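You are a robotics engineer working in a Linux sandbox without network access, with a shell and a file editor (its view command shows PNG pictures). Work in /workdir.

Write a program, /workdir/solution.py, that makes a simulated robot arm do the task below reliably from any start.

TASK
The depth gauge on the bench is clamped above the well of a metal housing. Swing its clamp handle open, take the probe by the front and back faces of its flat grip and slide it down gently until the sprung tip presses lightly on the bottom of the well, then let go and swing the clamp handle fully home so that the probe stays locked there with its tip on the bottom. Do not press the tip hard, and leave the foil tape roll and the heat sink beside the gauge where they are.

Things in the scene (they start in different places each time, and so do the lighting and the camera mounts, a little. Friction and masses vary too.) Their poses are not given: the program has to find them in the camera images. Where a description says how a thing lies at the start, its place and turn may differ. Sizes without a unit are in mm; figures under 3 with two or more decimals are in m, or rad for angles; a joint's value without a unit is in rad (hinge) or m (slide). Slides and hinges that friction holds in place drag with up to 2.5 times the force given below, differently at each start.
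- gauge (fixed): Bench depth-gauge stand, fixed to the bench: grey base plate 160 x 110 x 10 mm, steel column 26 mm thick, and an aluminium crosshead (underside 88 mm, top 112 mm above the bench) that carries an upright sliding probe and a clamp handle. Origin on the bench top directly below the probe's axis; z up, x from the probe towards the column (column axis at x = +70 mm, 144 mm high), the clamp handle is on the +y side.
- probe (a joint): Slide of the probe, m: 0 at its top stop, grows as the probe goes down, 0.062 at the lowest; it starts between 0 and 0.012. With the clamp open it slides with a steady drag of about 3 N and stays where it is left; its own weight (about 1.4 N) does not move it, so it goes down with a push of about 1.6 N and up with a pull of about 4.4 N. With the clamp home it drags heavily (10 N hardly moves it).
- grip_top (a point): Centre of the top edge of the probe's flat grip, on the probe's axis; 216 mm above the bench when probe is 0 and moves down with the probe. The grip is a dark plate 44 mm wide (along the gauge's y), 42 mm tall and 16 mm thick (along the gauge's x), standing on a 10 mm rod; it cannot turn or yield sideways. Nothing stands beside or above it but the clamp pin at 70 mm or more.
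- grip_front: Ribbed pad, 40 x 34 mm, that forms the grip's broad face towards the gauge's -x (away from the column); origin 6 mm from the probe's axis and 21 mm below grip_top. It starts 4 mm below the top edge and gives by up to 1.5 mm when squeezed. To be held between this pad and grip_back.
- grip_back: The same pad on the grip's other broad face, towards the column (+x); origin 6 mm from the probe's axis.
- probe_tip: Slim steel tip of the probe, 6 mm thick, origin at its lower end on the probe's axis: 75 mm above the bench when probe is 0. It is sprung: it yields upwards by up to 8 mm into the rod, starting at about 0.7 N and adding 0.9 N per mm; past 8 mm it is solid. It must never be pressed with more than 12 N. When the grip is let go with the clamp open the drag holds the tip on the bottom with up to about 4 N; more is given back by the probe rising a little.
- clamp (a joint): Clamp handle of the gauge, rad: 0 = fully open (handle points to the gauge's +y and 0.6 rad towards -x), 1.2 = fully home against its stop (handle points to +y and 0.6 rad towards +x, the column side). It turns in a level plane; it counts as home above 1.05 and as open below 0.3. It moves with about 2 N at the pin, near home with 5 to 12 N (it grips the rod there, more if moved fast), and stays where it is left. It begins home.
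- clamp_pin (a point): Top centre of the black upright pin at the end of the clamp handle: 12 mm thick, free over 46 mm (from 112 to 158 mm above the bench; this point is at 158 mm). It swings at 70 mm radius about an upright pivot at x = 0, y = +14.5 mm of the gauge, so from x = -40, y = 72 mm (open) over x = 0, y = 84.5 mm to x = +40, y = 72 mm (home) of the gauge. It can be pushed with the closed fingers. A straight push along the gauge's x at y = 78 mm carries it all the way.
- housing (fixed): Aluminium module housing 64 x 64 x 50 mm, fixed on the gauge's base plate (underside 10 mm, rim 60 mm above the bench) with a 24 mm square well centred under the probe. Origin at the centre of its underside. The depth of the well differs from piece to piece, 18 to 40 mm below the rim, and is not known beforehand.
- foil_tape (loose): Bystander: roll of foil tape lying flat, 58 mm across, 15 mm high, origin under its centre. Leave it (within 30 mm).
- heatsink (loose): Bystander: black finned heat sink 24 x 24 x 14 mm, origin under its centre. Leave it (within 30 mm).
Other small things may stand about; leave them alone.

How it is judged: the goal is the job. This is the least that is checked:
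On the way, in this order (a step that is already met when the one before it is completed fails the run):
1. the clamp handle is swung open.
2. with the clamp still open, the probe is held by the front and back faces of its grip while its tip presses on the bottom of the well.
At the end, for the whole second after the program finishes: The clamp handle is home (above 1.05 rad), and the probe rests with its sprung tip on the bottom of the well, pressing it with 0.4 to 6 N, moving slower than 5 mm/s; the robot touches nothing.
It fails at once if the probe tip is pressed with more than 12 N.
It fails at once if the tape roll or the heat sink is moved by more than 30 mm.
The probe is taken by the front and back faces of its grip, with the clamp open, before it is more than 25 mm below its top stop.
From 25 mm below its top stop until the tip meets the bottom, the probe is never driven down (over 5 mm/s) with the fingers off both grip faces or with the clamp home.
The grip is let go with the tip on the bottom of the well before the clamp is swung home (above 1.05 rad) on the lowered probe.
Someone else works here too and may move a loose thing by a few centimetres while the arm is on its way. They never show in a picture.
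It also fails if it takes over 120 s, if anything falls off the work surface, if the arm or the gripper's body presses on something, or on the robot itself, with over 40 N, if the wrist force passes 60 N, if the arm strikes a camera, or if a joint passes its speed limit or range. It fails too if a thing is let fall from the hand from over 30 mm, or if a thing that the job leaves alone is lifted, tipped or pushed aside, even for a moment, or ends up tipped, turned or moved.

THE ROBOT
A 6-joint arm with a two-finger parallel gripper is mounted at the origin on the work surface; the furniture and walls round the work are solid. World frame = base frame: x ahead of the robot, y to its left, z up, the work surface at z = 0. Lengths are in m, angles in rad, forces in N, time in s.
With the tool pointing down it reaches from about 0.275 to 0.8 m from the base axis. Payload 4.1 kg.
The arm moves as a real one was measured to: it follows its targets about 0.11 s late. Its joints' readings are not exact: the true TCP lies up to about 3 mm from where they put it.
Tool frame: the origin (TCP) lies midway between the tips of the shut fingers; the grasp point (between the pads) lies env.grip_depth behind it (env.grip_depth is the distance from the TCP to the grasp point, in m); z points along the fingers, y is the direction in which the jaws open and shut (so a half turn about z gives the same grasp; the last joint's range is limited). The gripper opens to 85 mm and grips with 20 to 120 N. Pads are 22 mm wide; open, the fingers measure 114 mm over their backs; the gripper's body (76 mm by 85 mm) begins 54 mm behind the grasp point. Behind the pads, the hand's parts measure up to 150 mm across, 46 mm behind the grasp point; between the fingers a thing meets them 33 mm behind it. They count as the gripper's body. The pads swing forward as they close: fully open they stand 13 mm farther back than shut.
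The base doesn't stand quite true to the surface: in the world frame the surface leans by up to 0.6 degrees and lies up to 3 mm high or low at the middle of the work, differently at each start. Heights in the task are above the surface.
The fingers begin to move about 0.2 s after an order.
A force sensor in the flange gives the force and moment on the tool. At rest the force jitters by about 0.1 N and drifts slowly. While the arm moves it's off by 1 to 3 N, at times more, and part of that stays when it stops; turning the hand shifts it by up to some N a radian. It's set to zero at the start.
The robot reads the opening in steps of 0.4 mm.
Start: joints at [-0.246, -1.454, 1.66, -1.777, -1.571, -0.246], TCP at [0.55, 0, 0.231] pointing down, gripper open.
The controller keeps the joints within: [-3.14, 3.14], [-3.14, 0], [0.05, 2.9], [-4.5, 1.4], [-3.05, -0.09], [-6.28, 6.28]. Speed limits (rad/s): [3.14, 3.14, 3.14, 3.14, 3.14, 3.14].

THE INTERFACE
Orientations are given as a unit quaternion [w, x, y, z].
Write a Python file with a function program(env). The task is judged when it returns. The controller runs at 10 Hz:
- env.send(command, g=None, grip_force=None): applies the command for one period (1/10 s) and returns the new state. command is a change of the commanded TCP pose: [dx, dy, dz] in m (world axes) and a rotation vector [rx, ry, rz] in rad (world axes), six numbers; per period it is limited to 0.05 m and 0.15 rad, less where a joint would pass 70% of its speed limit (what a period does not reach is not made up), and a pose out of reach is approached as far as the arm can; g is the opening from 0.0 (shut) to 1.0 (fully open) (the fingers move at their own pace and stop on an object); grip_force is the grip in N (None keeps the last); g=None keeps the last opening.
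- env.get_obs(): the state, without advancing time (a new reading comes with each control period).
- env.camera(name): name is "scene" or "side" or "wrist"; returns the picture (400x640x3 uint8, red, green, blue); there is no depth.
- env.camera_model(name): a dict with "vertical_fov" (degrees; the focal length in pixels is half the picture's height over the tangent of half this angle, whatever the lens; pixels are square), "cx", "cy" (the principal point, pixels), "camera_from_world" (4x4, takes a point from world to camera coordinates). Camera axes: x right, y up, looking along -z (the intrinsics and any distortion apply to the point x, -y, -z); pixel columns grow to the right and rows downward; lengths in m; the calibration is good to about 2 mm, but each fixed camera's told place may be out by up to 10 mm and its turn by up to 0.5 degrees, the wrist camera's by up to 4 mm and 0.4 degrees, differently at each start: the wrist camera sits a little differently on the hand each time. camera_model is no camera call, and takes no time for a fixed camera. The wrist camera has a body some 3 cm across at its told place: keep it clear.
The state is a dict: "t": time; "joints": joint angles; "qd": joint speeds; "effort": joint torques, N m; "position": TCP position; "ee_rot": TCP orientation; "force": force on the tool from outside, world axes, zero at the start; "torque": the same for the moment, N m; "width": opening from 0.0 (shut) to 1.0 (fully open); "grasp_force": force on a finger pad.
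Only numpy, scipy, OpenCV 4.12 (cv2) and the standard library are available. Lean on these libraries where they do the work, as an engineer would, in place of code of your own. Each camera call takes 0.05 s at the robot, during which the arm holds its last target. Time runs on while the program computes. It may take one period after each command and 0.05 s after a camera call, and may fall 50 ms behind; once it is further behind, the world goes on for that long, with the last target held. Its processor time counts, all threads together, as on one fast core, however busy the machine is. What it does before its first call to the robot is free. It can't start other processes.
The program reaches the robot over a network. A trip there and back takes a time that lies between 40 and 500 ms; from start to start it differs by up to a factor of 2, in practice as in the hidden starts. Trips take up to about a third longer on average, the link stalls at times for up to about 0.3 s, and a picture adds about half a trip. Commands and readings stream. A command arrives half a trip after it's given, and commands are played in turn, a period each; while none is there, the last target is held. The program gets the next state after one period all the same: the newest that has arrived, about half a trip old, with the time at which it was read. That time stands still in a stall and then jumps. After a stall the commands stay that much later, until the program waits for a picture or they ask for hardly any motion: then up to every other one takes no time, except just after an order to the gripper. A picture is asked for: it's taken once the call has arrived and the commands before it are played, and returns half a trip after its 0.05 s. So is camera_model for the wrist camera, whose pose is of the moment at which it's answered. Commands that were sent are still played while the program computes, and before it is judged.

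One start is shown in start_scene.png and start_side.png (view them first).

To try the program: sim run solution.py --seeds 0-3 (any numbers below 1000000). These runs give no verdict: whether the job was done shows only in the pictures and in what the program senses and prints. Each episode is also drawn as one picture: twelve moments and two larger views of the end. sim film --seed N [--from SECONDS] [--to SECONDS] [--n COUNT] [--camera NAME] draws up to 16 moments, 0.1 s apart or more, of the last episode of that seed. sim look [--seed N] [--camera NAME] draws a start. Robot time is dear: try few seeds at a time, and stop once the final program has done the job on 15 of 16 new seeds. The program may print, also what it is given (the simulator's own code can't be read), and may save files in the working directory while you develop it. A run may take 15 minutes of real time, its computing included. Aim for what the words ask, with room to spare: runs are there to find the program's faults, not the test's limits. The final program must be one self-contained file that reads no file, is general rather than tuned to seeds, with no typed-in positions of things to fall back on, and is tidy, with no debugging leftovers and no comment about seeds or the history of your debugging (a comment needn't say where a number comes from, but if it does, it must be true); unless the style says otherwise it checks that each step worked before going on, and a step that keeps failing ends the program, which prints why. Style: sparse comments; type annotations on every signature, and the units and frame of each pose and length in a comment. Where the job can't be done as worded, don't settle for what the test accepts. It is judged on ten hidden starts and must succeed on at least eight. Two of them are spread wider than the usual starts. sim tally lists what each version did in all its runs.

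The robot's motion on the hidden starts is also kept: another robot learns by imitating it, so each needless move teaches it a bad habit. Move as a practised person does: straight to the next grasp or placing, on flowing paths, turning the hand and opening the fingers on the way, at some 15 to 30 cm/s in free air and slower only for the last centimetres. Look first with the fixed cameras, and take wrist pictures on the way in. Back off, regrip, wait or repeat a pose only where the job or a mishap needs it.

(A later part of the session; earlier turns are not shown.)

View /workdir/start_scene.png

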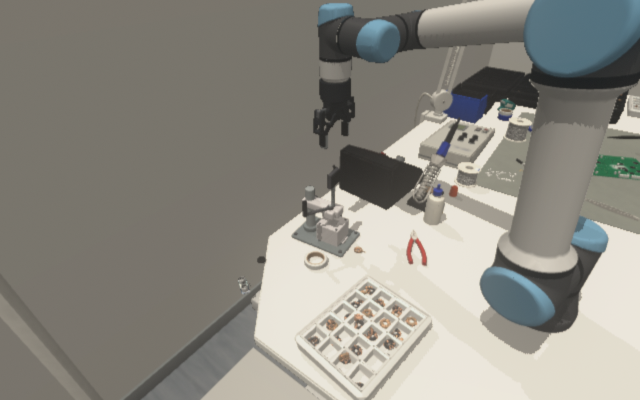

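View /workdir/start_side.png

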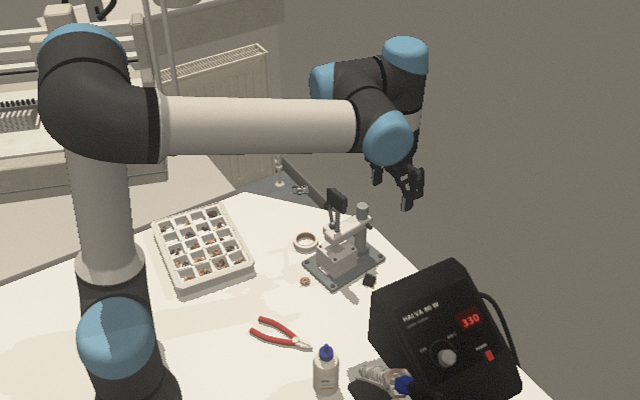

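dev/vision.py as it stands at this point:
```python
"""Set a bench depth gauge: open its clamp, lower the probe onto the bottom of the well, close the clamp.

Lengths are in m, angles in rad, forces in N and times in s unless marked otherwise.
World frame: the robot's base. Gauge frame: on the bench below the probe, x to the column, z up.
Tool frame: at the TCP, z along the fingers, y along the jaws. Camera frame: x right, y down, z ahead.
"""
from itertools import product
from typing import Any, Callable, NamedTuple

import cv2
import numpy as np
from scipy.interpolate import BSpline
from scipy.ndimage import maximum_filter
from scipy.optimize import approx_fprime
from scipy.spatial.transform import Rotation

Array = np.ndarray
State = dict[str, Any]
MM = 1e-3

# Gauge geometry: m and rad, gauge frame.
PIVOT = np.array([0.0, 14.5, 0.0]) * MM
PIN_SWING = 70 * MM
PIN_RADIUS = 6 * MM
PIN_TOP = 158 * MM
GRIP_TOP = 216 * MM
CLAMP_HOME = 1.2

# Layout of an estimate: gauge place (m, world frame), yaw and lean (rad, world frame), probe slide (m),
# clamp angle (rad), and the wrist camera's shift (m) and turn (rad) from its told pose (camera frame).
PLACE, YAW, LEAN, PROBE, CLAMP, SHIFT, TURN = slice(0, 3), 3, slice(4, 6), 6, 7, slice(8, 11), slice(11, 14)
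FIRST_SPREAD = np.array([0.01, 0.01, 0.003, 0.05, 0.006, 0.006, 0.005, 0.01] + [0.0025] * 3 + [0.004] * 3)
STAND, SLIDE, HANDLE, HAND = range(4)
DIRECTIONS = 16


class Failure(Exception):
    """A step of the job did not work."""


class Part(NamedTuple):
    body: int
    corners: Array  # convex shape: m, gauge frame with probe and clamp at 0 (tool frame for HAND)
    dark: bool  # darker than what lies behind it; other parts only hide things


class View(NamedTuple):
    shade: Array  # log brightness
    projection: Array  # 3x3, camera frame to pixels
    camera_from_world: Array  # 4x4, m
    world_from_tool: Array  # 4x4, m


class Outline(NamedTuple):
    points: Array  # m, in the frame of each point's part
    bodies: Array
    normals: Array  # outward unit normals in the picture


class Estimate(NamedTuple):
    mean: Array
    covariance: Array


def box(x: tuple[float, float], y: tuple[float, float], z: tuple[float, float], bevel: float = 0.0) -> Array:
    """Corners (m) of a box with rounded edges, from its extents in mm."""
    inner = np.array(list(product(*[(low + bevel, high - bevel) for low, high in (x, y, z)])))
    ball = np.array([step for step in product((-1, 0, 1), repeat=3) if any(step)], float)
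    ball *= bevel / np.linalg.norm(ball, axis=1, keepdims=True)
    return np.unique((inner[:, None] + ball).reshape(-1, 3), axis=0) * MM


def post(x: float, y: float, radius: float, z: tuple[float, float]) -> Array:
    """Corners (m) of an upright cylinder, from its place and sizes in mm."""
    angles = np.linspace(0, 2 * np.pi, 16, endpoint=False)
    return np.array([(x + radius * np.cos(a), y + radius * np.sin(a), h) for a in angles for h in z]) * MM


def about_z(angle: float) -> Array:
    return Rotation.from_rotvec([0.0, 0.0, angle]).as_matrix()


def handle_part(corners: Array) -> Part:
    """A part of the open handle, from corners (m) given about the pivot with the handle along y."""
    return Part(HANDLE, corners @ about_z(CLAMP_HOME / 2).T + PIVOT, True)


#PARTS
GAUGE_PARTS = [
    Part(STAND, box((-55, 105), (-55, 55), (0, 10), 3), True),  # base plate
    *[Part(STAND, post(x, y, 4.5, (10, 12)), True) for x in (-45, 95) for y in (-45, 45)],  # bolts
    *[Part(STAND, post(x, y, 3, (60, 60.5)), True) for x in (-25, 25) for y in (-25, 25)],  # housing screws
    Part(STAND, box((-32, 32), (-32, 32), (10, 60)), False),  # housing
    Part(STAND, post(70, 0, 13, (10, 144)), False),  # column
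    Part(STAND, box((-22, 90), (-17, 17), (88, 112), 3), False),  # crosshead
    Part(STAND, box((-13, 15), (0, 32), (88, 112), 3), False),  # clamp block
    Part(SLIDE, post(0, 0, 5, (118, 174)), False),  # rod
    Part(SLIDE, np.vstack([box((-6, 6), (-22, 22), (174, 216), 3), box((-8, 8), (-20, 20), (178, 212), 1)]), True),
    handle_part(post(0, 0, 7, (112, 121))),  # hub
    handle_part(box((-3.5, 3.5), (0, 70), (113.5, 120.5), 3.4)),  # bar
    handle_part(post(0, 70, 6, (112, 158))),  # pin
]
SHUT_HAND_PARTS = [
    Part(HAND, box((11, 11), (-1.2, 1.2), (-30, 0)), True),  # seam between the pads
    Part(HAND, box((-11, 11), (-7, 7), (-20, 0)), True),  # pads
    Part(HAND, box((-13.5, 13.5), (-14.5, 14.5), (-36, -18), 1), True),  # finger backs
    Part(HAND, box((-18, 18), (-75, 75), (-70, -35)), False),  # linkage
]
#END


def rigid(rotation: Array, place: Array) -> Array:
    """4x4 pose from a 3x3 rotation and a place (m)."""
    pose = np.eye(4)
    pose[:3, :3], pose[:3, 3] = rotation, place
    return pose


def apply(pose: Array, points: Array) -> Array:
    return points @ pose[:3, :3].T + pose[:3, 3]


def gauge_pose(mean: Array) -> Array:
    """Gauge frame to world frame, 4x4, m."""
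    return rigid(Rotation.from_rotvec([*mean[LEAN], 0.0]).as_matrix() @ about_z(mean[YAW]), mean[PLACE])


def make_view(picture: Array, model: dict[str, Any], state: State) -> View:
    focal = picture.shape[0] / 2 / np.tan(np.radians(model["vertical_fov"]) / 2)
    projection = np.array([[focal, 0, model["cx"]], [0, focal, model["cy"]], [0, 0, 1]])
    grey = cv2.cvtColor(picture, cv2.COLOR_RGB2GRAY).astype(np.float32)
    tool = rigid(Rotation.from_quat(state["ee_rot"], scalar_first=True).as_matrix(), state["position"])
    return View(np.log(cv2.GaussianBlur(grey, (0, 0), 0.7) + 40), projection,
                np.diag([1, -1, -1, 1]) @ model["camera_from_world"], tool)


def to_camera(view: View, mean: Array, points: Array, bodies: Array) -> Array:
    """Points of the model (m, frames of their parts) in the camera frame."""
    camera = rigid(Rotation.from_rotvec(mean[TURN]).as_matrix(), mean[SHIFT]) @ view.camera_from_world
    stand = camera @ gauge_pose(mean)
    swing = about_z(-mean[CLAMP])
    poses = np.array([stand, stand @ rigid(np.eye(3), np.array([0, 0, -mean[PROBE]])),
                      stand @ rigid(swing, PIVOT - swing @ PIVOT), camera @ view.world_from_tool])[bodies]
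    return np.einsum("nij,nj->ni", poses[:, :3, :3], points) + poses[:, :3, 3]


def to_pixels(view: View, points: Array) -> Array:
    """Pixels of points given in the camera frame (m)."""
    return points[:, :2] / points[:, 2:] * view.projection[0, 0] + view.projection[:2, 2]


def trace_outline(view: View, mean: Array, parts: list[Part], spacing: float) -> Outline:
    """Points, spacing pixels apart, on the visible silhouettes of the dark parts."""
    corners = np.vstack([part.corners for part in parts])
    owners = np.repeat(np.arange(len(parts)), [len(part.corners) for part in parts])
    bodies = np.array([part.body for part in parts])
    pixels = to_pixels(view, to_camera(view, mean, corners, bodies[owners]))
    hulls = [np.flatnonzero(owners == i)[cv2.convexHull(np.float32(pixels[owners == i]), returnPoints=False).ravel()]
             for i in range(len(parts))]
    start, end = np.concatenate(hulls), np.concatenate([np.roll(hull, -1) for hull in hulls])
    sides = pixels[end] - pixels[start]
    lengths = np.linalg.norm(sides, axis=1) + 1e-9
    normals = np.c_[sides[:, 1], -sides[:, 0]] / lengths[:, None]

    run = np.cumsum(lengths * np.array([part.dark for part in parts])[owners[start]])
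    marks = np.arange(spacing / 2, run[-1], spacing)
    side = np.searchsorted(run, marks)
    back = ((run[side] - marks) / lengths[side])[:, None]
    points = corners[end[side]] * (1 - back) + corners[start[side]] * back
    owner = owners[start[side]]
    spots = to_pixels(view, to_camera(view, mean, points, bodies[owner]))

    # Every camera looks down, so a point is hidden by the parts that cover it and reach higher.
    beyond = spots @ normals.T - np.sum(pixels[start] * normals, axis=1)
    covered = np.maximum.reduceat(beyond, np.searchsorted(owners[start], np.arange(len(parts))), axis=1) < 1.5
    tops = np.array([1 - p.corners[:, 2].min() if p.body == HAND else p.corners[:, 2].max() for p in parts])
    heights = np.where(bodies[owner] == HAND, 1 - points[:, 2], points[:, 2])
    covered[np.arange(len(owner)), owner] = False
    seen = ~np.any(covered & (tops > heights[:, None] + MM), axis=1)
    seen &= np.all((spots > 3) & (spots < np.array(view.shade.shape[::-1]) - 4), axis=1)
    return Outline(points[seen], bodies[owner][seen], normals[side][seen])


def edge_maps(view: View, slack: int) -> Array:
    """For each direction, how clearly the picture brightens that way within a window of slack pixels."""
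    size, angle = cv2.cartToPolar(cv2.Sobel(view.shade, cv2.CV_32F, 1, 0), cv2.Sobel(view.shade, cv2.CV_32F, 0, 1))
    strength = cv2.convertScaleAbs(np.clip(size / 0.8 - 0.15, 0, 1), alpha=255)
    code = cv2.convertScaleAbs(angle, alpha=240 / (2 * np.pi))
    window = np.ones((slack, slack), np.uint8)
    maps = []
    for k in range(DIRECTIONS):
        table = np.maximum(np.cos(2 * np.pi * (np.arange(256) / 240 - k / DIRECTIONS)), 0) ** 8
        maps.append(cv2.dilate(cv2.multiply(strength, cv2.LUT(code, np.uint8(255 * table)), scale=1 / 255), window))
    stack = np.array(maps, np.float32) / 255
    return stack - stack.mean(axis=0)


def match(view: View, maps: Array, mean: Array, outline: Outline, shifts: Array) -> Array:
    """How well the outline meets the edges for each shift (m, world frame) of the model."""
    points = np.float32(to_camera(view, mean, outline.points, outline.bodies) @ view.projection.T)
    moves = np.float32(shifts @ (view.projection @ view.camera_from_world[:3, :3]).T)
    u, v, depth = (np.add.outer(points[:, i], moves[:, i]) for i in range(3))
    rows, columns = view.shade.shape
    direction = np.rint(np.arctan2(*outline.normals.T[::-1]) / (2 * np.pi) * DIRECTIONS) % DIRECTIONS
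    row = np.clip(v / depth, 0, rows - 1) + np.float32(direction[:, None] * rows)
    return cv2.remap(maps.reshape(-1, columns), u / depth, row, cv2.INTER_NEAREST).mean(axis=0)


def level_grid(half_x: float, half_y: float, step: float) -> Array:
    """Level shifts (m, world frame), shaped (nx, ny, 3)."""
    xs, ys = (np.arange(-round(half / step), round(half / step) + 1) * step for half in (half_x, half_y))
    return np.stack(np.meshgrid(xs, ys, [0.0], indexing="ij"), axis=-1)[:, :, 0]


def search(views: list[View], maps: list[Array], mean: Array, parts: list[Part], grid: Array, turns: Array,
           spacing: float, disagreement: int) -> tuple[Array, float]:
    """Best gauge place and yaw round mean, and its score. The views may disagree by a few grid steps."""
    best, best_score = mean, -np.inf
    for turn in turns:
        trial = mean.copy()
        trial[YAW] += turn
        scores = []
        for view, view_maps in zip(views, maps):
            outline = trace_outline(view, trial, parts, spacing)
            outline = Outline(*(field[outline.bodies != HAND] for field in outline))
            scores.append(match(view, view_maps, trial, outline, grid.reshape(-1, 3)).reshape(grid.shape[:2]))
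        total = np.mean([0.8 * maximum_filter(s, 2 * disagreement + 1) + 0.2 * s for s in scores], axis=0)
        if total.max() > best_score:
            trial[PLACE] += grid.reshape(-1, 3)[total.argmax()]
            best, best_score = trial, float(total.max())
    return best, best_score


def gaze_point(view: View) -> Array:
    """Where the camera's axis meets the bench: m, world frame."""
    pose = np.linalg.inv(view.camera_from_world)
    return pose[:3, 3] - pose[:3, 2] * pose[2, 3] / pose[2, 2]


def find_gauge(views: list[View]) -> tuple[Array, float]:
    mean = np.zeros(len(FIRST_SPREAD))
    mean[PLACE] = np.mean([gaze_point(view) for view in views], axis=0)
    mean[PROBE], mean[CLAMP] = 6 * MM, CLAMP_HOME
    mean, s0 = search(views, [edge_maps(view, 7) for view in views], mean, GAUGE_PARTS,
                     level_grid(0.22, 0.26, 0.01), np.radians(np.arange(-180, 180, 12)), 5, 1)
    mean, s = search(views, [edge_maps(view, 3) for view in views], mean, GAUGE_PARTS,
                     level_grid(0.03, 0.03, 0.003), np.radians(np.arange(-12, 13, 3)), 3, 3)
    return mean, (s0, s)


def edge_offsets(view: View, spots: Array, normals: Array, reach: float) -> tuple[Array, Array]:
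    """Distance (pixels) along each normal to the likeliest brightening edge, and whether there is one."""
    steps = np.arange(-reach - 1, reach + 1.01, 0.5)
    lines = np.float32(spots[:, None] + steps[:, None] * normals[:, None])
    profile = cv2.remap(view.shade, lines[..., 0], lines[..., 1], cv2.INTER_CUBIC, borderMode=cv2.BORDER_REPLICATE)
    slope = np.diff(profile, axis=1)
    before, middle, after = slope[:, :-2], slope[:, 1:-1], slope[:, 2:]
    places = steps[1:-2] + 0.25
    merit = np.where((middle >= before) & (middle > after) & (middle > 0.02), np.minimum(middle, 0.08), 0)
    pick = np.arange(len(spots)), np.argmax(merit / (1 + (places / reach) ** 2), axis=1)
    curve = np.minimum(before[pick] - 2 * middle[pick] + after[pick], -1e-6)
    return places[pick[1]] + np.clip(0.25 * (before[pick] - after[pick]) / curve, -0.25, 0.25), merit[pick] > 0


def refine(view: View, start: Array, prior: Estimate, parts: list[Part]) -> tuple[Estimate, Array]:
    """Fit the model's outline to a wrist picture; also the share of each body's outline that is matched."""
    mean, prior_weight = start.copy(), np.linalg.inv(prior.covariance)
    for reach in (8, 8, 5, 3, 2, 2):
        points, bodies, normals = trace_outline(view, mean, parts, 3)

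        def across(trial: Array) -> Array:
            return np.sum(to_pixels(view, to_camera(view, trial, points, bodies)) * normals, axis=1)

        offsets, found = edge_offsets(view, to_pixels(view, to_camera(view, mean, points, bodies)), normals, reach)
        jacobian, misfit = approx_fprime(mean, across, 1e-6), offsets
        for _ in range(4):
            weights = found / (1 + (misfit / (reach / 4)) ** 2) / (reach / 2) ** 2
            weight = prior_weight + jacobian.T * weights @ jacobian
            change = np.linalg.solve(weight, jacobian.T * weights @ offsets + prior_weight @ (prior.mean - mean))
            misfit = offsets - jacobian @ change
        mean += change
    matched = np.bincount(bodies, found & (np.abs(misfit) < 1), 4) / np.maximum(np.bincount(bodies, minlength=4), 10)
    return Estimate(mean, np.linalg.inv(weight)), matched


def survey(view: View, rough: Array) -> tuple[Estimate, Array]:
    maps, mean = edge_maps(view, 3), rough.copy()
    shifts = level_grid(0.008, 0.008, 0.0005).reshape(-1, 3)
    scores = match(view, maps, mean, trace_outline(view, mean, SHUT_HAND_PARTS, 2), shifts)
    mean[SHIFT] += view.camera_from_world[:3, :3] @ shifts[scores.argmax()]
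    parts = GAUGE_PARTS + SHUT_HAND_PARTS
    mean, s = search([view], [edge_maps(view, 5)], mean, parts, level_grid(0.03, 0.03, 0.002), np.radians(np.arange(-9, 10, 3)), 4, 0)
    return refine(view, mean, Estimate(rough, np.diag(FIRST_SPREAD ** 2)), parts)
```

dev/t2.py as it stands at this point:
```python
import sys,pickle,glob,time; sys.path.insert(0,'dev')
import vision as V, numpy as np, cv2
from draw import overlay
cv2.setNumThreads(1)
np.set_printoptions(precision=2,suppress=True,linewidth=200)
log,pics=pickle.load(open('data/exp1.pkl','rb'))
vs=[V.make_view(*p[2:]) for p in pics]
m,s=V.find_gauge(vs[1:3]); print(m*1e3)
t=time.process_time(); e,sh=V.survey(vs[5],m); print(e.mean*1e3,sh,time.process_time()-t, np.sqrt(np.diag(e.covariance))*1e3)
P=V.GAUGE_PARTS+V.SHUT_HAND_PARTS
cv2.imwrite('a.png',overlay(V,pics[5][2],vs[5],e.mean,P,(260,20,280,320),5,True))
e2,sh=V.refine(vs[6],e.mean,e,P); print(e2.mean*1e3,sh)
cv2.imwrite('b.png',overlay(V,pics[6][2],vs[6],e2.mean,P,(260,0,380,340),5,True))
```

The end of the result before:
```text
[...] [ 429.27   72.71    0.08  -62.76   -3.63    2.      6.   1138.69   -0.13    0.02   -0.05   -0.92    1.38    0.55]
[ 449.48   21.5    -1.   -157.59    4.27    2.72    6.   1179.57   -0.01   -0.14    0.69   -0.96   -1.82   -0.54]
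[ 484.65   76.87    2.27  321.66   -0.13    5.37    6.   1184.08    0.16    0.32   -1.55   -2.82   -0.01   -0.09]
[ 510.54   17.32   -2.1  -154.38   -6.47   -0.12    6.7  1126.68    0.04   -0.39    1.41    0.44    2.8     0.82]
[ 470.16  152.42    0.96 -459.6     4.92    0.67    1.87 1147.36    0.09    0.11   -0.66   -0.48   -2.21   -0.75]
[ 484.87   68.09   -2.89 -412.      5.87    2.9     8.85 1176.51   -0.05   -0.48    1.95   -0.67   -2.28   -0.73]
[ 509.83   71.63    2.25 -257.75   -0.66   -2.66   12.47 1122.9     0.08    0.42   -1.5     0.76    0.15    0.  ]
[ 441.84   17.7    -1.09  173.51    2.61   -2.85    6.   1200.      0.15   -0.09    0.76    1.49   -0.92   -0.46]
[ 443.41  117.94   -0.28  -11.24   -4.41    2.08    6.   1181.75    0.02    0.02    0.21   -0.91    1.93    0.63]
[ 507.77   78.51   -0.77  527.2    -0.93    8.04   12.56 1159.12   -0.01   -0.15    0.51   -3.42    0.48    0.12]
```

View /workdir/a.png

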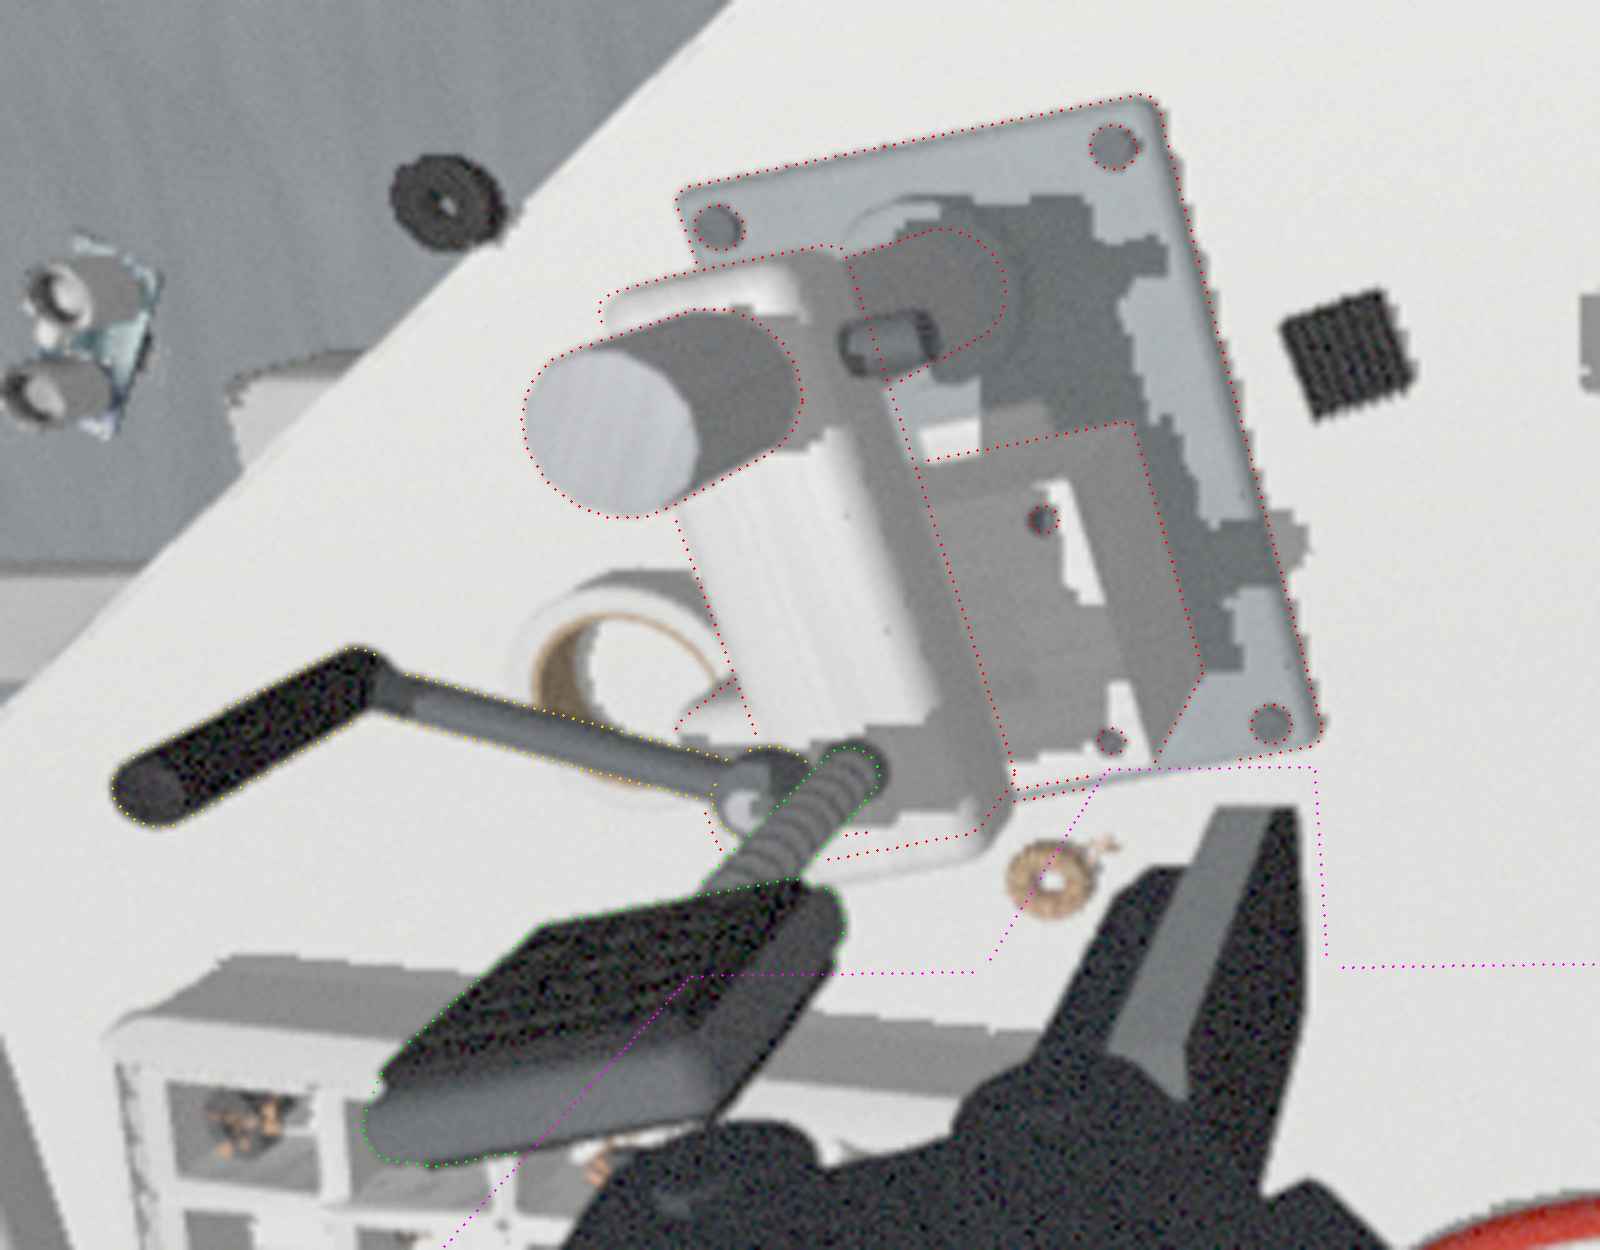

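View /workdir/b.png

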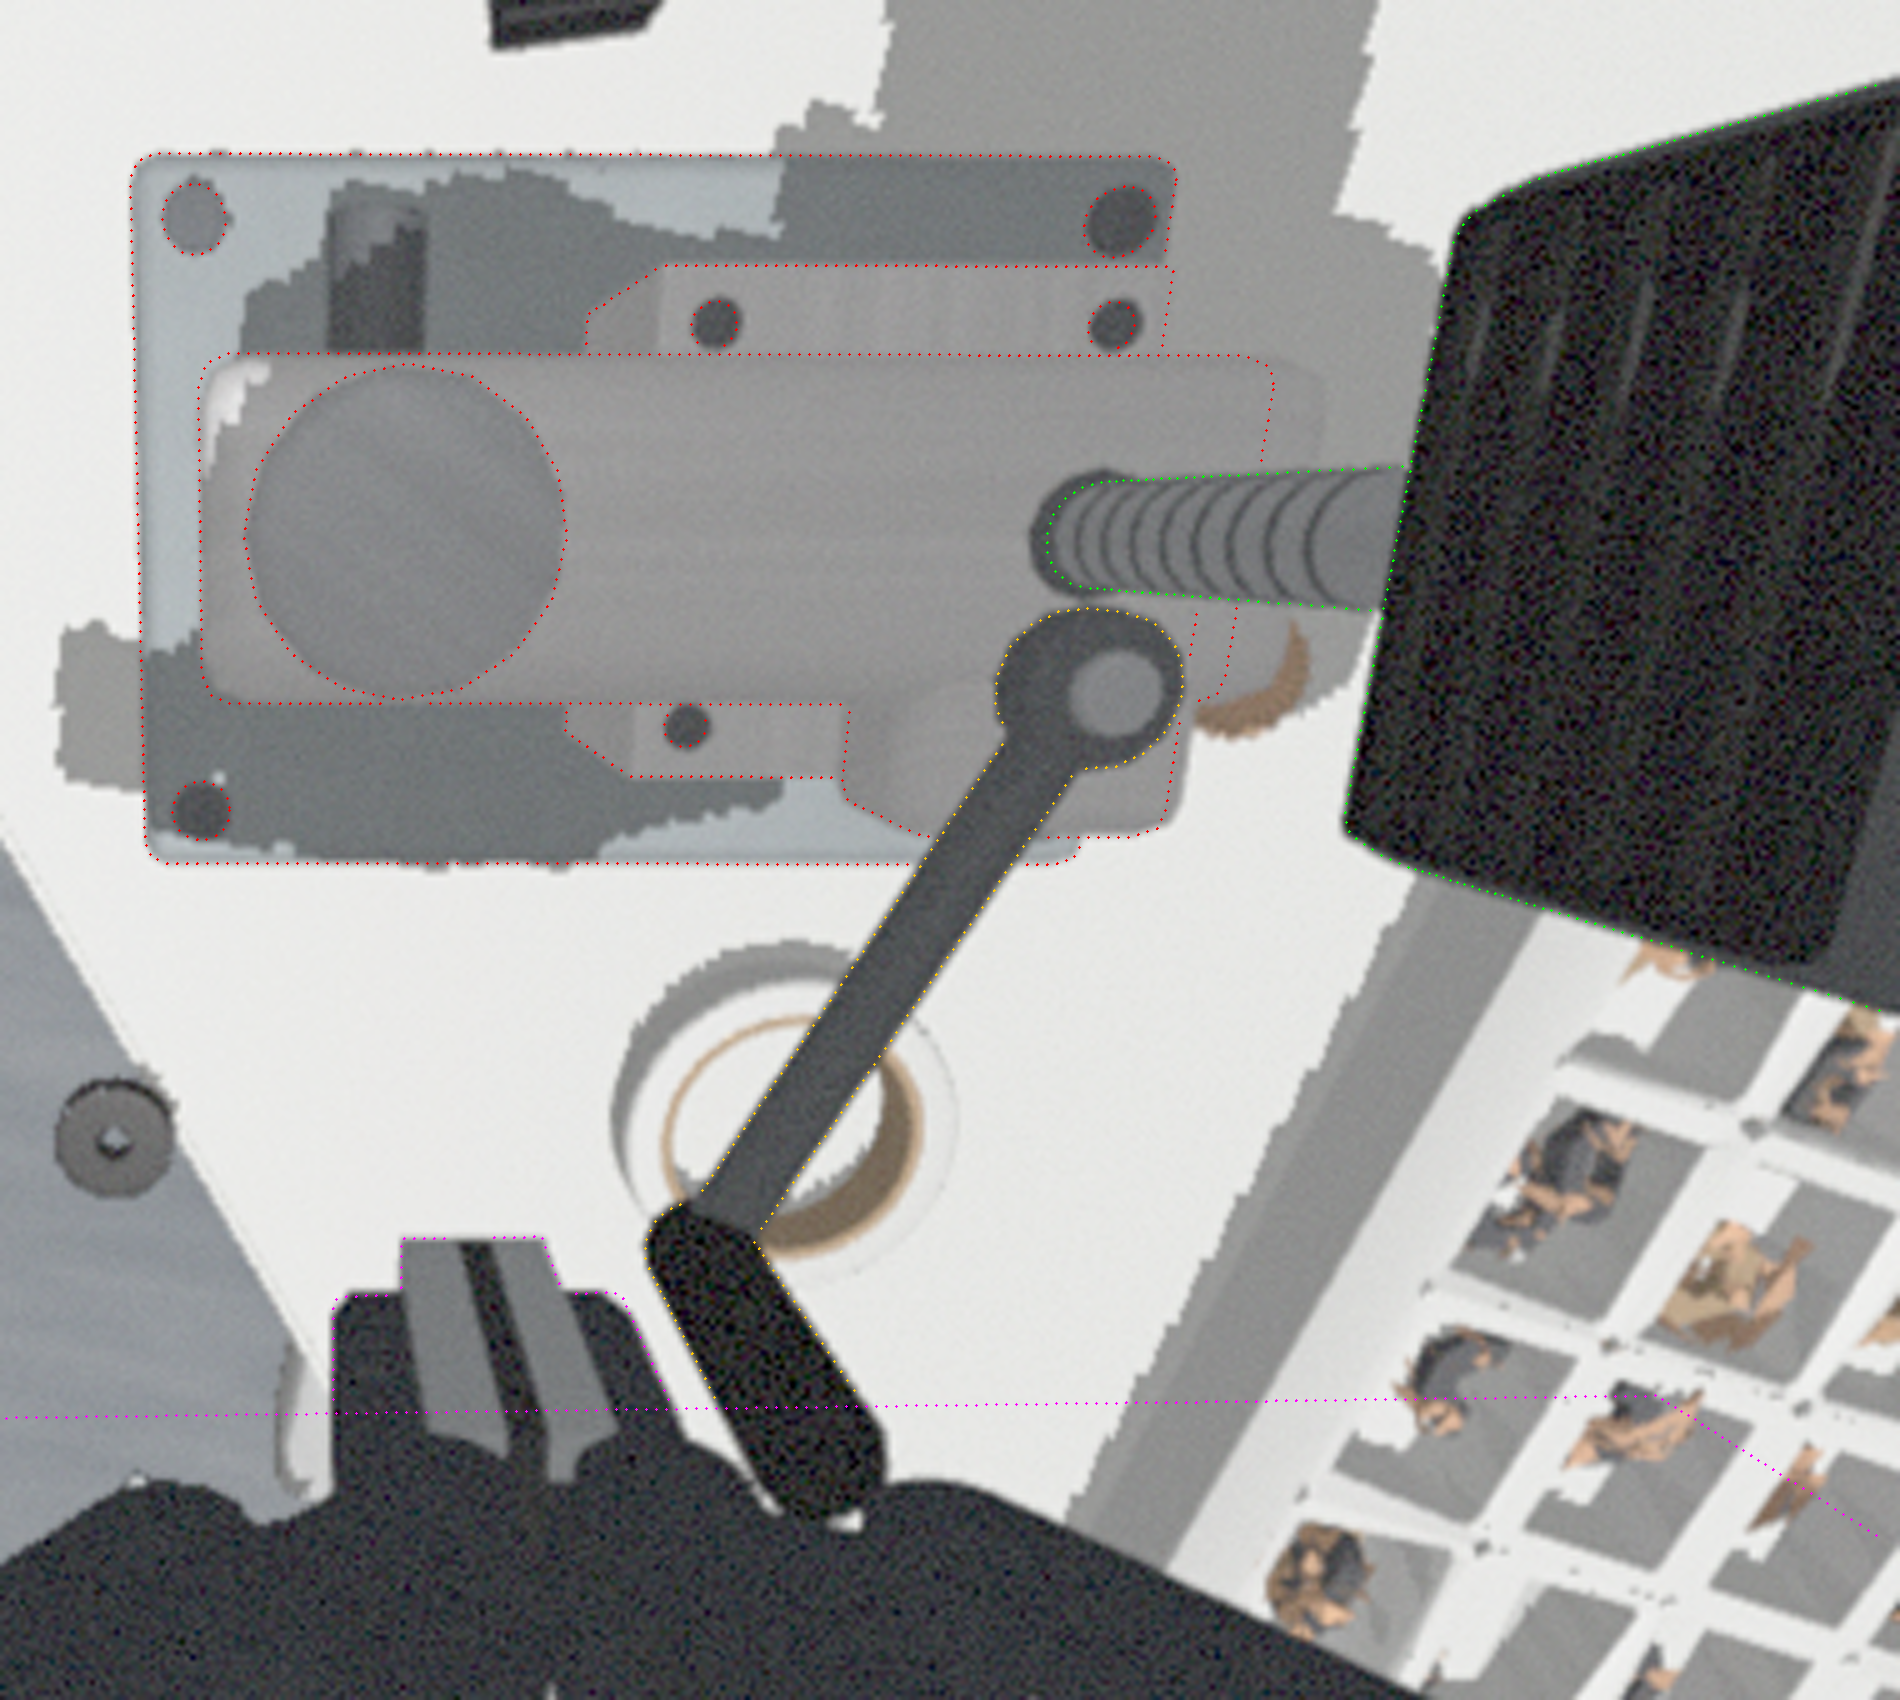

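```bash
cd /workdir; python3 - <<'E'
s=open('dev/vision.py').read()
a,b=s.index('#PARTS'),s.index('#END')+5
s=s[:a]+'''GAUGE_PARTS = [  # sizes in mm
    Part(STAND, box((-57.6, 102.4), (-55, 55), (0, 10), 3.4), True),  # base plate
    *[Part(STAND, post(x, y, 4.8, (10, 12.5)), True) for x in (-47.8, 92.6) for y in (-45, 45)],  # bolts
    *[Part(STAND, post(x, y, 2.8, (60, 60.5)), True) for x in (-25, 25) for y in (-25, 25)],  # housing screws
    Part(STAND, box((-32, 32), (-32, 32), (10, 60)), False),  # housing
    Part(STAND, post(70, 0, 13, (10, 112)), False),  # column, lower part
    Part(STAND, post(70, 0, 13, (112, 144)), True),  # column, upper part
    Part(STAND, box((-22, 88), (-17, 17), (88, 112), 3), False),  # crosshead
    Part(STAND, box((-15, 15), (0, 31), (88, 112), 3), False),  # clamp block
    Part(STAND, post(0, 0, 5, (114, 150)), False),  # rod
    Part(SLIDE, np.vstack([box((-4.5, 4.5), (-22, 22), (174, 216), 3.2),
                           box((-8, 8), (-20, 20), (178, 212), 2.2)]), True),  # grip and its pads
    handle_part(post(0, 0, 7.5, (113.5, 121))),  # hub
    handle_part(box((-3.9, 3.9), (0, 70), (113.4, 121.2), 3.85)),  # bar
    handle_part(post(0, 70, 5.5, (115.5, 158))),  # pin
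]
SHUT_HAND_PARTS = [  # sizes in mm
    Part(HAND, box((-11, 11), (-6.6, 6.6), (-17, 0)), True),  # pads
    Part(HAND, box((-8.3, 8.3), (-13.2, 13.2), (-36, -5.3), 1), True),  # finger backs
    Part(HAND, box((-18, 18), (-75, 75), (-70, -42)), False),  # linkage
]
'''+s[b:]
s=s[:s.index('def survey')]
s=s.replace("0.005, 0.01] + [0.0025] * 3 + [0.004] * 3)","0.005, 0.05] + [0.0025] * 3 + [0.005] * 3)")
a,b=s.index('def gaze_point'),s.index('def edge_offsets')
s=s[:a]+'''def find_gauge(views: list[View], centre: Array) -> tuple[Array, float]:
    """Rough estimate from the fixed cameras, and its score, searching the bench round centre (m, world frame)."""
    mean = np.zeros(len(FIRST_SPREAD))
    mean[:2], mean[PROBE], mean[CLAMP] = centre[:2], 6 * MM, CLAMP_HOME - 0.05
    mean, _ = search(views, [edge_maps(view, 7) for view in views], mean, GAUGE_PARTS,
                     level_grid(0.24, 0.3, 0.01), np.radians(np.arange(-180, 180, 12)), 5, 1)
    return search(views, [edge_maps(view, 3) for view in views], mean, GAUGE_PARTS,
                  level_grid(0.03, 0.03, 0.003), np.radians(np.arange(-12, 13, 3)), 3, 3)


'''+s[b:]
s+='''def survey(view: View, rough: Array) -> tuple[Estimate, Array]:
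    """Fit gauge and shut fingers to the first wrist picture; the fingers show how the camera sits on the hand."""
    maps, mean = edge_maps(view, 4), rough.copy()
    shifts = level_grid(0.008, 0.008, 0.0005).reshape(-1, 3)
    scores = match(view, maps, mean, trace_outline(view, mean, SHUT_HAND_PARTS, 2), shifts)
    mean[SHIFT] += view.camera_from_world[:3, :3] @ shifts[scores.argmax()]
    mean, _ = search([view], [maps], mean, GAUGE_PARTS + SHUT_HAND_PARTS, level_grid(0.03, 0.03, 0.002),
                     np.radians(np.arange(-10, 11, 2.5)), 4, 0)
    return refine(view, mean, Estimate(rough, np.diag(FIRST_SPREAD ** 2)))


def resurvey(view: View, last: Estimate, probe: float, clamp: float) -> tuple[Estimate, Array]:
    """Update the estimate from a wrist picture, given the expected probe slide (m) and clamp angle (rad)."""
    mean, covariance = last.mean.copy(), last.covariance.copy()
    mean[PROBE], mean[CLAMP] = probe, clamp
    covariance += np.diag(np.r_[[0.3 * MM] * 3, 0, 0, 0, 2 * MM, 1, [0] * 6] ** 2)
    maps, scores = edge_maps(view, 5), []
    angles = np.arange(0, CLAMP_HOME + 0.01, 0.03)
    for mean[CLAMP] in angles:
        scores.append(match(view, maps, mean, trace_outline(view, mean, GAUGE_PARTS[-2:], 4), np.zeros((1, 3))))
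    mean[CLAMP] = angles[np.argmax(scores)]
    return refine(view, mean, Estimate(mean, covariance))
'''
s=s.replace("prior: Estimate, parts: list[Part]) ->","prior: Estimate) ->").replace("trace_outline(view, mean, parts, 3)","trace_outline(view, mean, GAUGE_PARTS + SHUT_HAND_PARTS, 3)")
open('dev/vision2.py','w').write(s)
E
cat > dev/control.py <<'E'


def pin_place(clamp: float | Array) -> Array:
    """The pin's axis at the pushing height for a clamp angle (rad): m, gauge frame."""
    turn = np.asarray(clamp) - CLAMP_HOME / 2
    return PIVOT + np.stack([PIN_SWING * np.sin(turn), PIN_SWING * np.cos(turn), np.full_like(turn, PUSH_HEIGHT)], -1)


def push_place(clamp: float | Array, side: int) -> Array:
    """TCP (m, gauge frame) with the shut fingers against the pin's +x (side 1) or -x (side -1) flank."""
    return pin_place(clamp) + [side * PUSH_REACH, 0, 0]


def curve(*controls: Array) -> Array:
    """Dense points on a smooth curve from the first control point to the last (m, any one frame)."""
    degree = min(2, len(controls) - 1)
    knots = np.r_[[0] * degree, np.linspace(0, 1, len(controls) - degree + 1), [1] * degree]
    return BSpline(knots, np.array(controls), degree)(np.linspace(0, 1, 80))


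def schedule(path: Array, limits: float | Array, end_speed: float = 0.0) -> Array:
    """One point per period along a dense path (m, any one frame), within its speed limits (m/s)."""
    steps = np.linalg.norm(np.diff(path, axis=0), axis=1) + 1e-9
    run = np.r_[0, np.cumsum(steps)]
    bends = np.linalg.norm(np.diff(np.diff(path, axis=0) / steps[:, None], axis=0), axis=1) / steps[1:]
    caps = np.minimum(limits, np.r_[0, np.sqrt(ACCELERATION / (bends + 1e-6)), end_speed])
    speeds = np.sqrt(np.min(caps ** 2 + 2 * ACCELERATION * np.abs(run[:, None] - run), axis=1))
    times = np.r_[0, np.cumsum(2 * steps / (speeds[1:] + speeds[:-1]))]
    ticks = np.linspace(0, times[-1], int(np.ceil(times[-1] / PERIOD)) + 1)[1:]
    return np.stack([np.interp(ticks, times, axis) for axis in path.T], axis=1)


def ramp(count: int) -> Array:
    """count fractions rising to 1 at an even rate, eased at both ends."""
    rates = np.minimum(np.minimum(np.arange(1, count + 1), np.arange(count, 0, -1)), 3)
    return np.cumsum(rates) / rates.sum()


class Job:
    def __init__(self, env: Any) -> None:
        self.env = env
        self.state: State = env.get_obs()
        self.target = np.array(self.state["position"])  # commanded TCP: m, world frame
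        self.attitude = Rotation.from_quat(self.state["ee_rot"], scalar_first=True)  # commanded, world frame
        self.estimate = Estimate(np.zeros(len(FIRST_SPREAD)), np.diag(FIRST_SPREAD ** 2))
        self.gauge = np.eye(4)  # gauge frame to world frame, m

    def believe(self, estimate: Estimate) -> None:
        self.estimate, self.gauge = estimate, gauge_pose(estimate.mean)

    def commanded(self) -> Array:
        """Commanded TCP: m, gauge frame."""
        return apply(np.linalg.inv(self.gauge), self.target)

    def measured(self) -> Array:
        """Measured TCP: m, gauge frame."""
        return apply(np.linalg.inv(self.gauge), self.state["position"])

    def force(self) -> Array:
        """Force on the tool: N, gauge frame."""
        return self.state["force"] @ self.gauge[:3, :3]

    def step(self, place: Array, gap: float | None = None, turn: Array = np.zeros(3)) -> None:
        """One period: TCP to place (m, gauge frame), jaws to gap (m), hand turned by turn (rad, world frame)."""
        target = apply(self.gauge, place)
        opening = None if gap is None else gap / FULL_GAP
        self.state = self.env.send(np.r_[target - self.target, turn], opening, GRIP_FORCE)
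        self.target, self.attitude = target, Rotation.from_rotvec(turn) * self.attitude

    def turn_left(self) -> Array:
        """Turn (rad, world frame) to the working attitude: jaws along the gauge's x, camera on its -y side."""
        working = Rotation.from_matrix(self.gauge[:3, :3] @ [[0, -1, 0], [-1, 0, 0], [0, 0, -1]])
        return (working * self.attitude.inv()).as_rotvec()

    def follow(self, places: Array, gap: float | None = None, gap_from: int = 0, turn_over: int = 0) -> None:
        """Stream TCP places (m, gauge frame); order the jaw gap (m) at one of them; turn over the first few."""
        turns = np.zeros((len(places), 3))
        if turn_over:
            turns[:turn_over] = np.diff(ramp(turn_over), prepend=0)[:, None] * self.turn_left()
        rest = self.force()
        for i, (place, turn) in enumerate(zip(places, turns)):
            self.step(place, gap if i == gap_from else None, turn)
            if np.linalg.norm(self.force() - rest) > FORCE_LIMIT:
                self.follow(schedule(curve(self.commanded(), places[max(i - 8, 0)]), FREE_SPEED))
                raise Failure("the hand met something hard on its way")

    def wait(self, done: Callable[[], bool], periods: int, gap: float | None = None) -> bool:
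        for i in range(periods):
            self.step(self.commanded(), gap if i == 0 else None)
            if done():
                return True
        return False

    def look(self, name: str) -> View:
        picture = self.env.camera(name)
        model = self.env.camera_model(name)
        self.state = self.env.get_obs()
        return make_view(picture, model, self.state)

    def look_from_hand(self) -> View:
        self.wait(lambda: False, 2)
        return self.look("wrist")

    def locate(self) -> None:
        rough, score = find_gauge([self.look("scene"), self.look("side")], self.target)
        print("rough", (rough * 1e3).round(1)[:4], score)
        self.believe(Estimate(rough, self.estimate.covariance))
        start = self.commanded()
        end = np.r_[push_place(CLAMP_HOME, 1)[:2] + [STAND_OFF, 0], LOOK_HEIGHT]
        count = int(max(np.linalg.norm(self.turn_left()) / TURN_RATE, np.linalg.norm(end - start) / FREE_SPEED) / PERIOD) + 3
        path = curve(start, np.r_[(start[:2] + end[:2]) / 2, GRIP_TOP + 0.05], end)
        self.follow(np.stack([np.interp(ramp(count), np.linspace(0, 1, len(path)), a) for a in path.T], 1), 0.0, 2, count)
        estimate, matched = survey(self.look_from_hand(), rough)
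        print("fine", (estimate.mean * 1e3).round(1), matched.round(2))
        self.believe(estimate)

    def open_clamp(self) -> None:
        angles = np.linspace(self.estimate.mean[CLAMP], CLAMP_OPENED, 80)
        arc = push_place(angles, 1)
        beside = arc[0] + [STAND_OFF, 0, 0]
        way = curve(self.commanded(), beside + [0, 0, 0.03], beside, arc[0])[:-1]
        limits = np.r_[np.full(len(way), FREE_SPEED), np.interp(angles, [0.8, 1.0], [SWING_SPEED, TIGHT_SPEED])]
        self.follow(schedule(np.vstack([way, arc]), limits), turn_over=5)
        estimate, matched = resurvey(self.look_from_hand(), self.estimate, self.estimate.mean[PROBE], CLAMP_OPENED)
        self.believe(estimate)
        print("open", (estimate.mean * 1e3).round(1), matched.round(2), (self.measured() - pin_place(estimate.mean[CLAMP])) * 1e3)

    def take_probe(self) -> None:
        start = self.commanded()
        grasp = np.array([0, 0, GRIP_TOP - self.estimate.mean[PROBE] - GRASP_DEPTH])
        places = schedule(curve(start, [0, start[1], grasp[2] + 0.004], grasp + [0, 0.04, 0], grasp), 0.15)
        self.follow(places, WORK_GAP, 1, 4)
        self.wait(lambda: False, 12, 0.0)

    def lower_probe(self) -> None:
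        start = self.commanded()
        self.follow(schedule(curve(start, start - [0, 0, 0.026 - self.estimate.mean[PROBE]]), 0.025, 0.003))
        fs = []
        for k in range(130):
            self.step(self.commanded() - [0, 0, 0.0003])
            fs.append(self.force()[2])
            if k > 16 and np.mean(fs[-2:]) - np.median(fs[6:16]) > 3.0:
                break
        self.wait(lambda: False, 12)
        self.depth = GRIP_TOP - GRASP_DEPTH - self.commanded()[2]
        self.wait(lambda: False, 12, WORK_GAP)

    def close_clamp(self) -> None:
        start = self.commanded()
        angles = np.linspace(self.estimate.mean[CLAMP], CLAMP_HOME - 0.07, 80)
        arc = push_place(angles, -1)
        beside = arc[0] - [STAND_OFF, 0, 0]
        way = curve(start, [0, 0.02, OVER_PIN], [0, 0.052, OVER_PIN], np.r_[beside[:2], OVER_PIN + 0.008], beside, arc[0])[:-1]
        limits = np.r_[np.full(len(way), 0.15), np.interp(angles, [0, 0.15, 0.8, 1.0], [TIGHT_SPEED, SWING_SPEED, SWING_SPEED, TIGHT_SPEED])]
        places = schedule(np.vstack([way, arc]), limits)
        self.follow(places, 0.0, int(np.argmax(places[:, 1] > 0.03)))
        a = angles[-1]
        self.wait(lambda: False, 5)
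        f0 = self.force()[0]
        for k in range(70):
            a += 0.002
            self.step(push_place(a, -1))
            if self.force()[0] < min(f0, -12) - 12:
                break
        self.wait(lambda: False, 5)
        here = self.commanded()
        self.follow(schedule(curve(here, here + [-0.01, 0, 0.005], here + [-0.01, 0, 0.07]), FREE_SPEED))
        estimate, matched = resurvey(self.look_from_hand(), self.estimate, self.depth, CLAMP_HOME)
        print("home", a, self.depth, (estimate.mean * 1e3).round(1), matched.round(2))


def program(env: Any) -> None:
    job = Job(env)
    try:
        job.locate()
        job.open_clamp()
        job.take_probe()
        job.lower_probe()
        job.close_clamp()
    except Failure as reason:
        print(f"Stopped: {reason}.")


PERIOD = 0.1
FULL_GAP, WORK_GAP = 85 * MM, 38 * MM
GRIP_FORCE = 25.0
FORCE_LIMIT = 35.0
PUSH_HEIGHT = PIN_TOP - 18 * MM
PUSH_REACH = PIN_RADIUS + 13.5 * MM
STAND_OFF = 10 * MM
LOOK_HEIGHT = 220 * MM
OVER_PIN = PIN_TOP + 14 * MM
GRASP_DEPTH = 30 * MM
CLAMP_OPENED = 0.14
FREE_SPEED, SWING_SPEED, TIGHT_SPEED = 0.22, 0.08, 0.025
ACCELERATION = 0.5
TURN_RATE = 1.4
E
cat > dev/wrap.py <<'E'


_inner = program
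class _Rec:
    def __init__(s, env):
        import pickle
        s.env, s.f, s.buf, s.pk, s.grip_depth = env, None, [], pickle, env.grip_depth
    def put(s, *x):
        s.buf.append(x)
        if s.f:
            for b in s.buf: s.pk.dump(b, s.f)
            s.buf = []; s.f.flush()
    def send(s, c, g=None, grip_force=None):
        import sys
        o = s.env.send(c, g, grip_force); fr = sys._getframe(1); n = []
        while fr and fr.f_code.co_name != 'program': n.append(fr.f_code.co_name); fr = fr.f_back
        s.put('send', np.array(c), g, o, '/'.join(n[::-1][:-1])); return o
    def get_obs(s):
        o = s.env.get_obs(); s.put('obs', o); return o
    def camera(s, n):
        im = s.env.camera(n)
        if s.f is None:
            name = 'data/run_%s_%d.pkl' % (_TAG, int(im.sum(dtype=np.int64))); s.f = open(name, 'wb'); print(name)
        s.put('pic', n, im); return im
    def camera_model(s, n):
        m = s.env.camera_model(n); s.put('model', n, m); return m
def program(env):
    np.set_printoptions(suppress=True, linewidth=200)
    r = _Rec(env)
    _b = Job.believe
    def believe(self, e):
        _b(self, e); r.put('est', e.mean.copy())
    Job.believe = believe
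    try: _inner(r)
    finally: Job.believe = _b
E
cat > dev/load.py <<'E'
import pickle,numpy as np
from scipy.spatial.transform import Rotation as R
def load(f):
    L=[]
    with open(f,'rb') as h:
        while True:
            try: L.append(pickle.load(h))
            except Exception: return L
def rows(f):
    L=load(f); p=L[0][1]['position'].copy(); out=[]; G=np.eye(3); g0=np.zeros(3)
    for x in L:
        if x[0]=='est': m=x[1]; G=R.from_rotvec([*m[4:6],0]).as_matrix()@R.from_rotvec([0,0,m[3]]).as_matrix(); g0=m[:3]
        if x[0]=='send':
            p=p+x[1][:3]; o=x[3]
            out.append(dict(t=o['t'],cmd=(p-g0)@G*1e3,pos=(o['position']-g0)@G*1e3,F=o['force']@G,M=o['torque']@G,w=o['width']*85,gf=o['grasp_force'],g=x[2],tag=x[4],eff=o['effort']))
    return out
if __name__=='__main__':
    import sys
    for r in rows(sys.argv[1]):
        if len(sys.argv)<3 or any(k in r['tag'] for k in sys.argv[2:]):
            f=lambda a,n=1:' '.join('%7.*f'%(n,v) for v in a)
            print('%5.2f'%r['t'],f(r['cmd']),'|',f(r['pos'],2),'|',f(r['F'],2),'| %4.1f %4.1f'%(r['w'],r['gf']),'' if r['g'] is None else 'G',r['tag'])
E
(cat dev/vision2.py dev/control.py; echo "_TAG='a'"; cat dev/wrap.py) > dev/try.py
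cat > dev/t3.py <<'E'
import sys,pickle,time; sys.path.insert(0,'dev')
import importlib; V=importlib.import_module('try'); import numpy as np
np.set_printoptions(precision=2,suppress=True,linewidth=200)
log,pics=pickle.load(open('data/exp1.pkl','rb'))
vs=[V.make_view(*p[2:]) for p in pics]
t=time.process_time();m,s=V.find_gauge(vs[1:3],np.array([.55,0,0])); print(m*1e3,time.process_time()-t)
t=time.process_time(); e,sh=V.survey(vs[5],m); print(e.mean*1e3,sh,time.process_time()-t)
t=time.process_time(); e,sh=V.resurvey(vs[6],e,e.mean[6],1.1); print(e.mean*1e3,sh,time.process_time()-t)
E
OMP_NUM_THREADS=1 python3 dev/t3.py
```

```text
[ 487.    144.      0.    157.08    0.      0.      6.   1150.      0.      0.      0.      0.      0.      0.  ] 0.7632219100000001
[ 502.34  144.23   -0.66  192.95    2.61   -1.89    8.6  1105.21    2.57    2.82   -2.73   -4.26   -1.31   -1.4 ] [1.   1.   1.   0.92] 0.1687910399999999
[ 501.46  144.67   -0.71  192.95    3.51    0.89    9.08 1103.76    2.92    3.13   -2.93   -2.21   -3.79   -1.89] [0.96 1.   0.99 0.95] 0.13023384000000005
```

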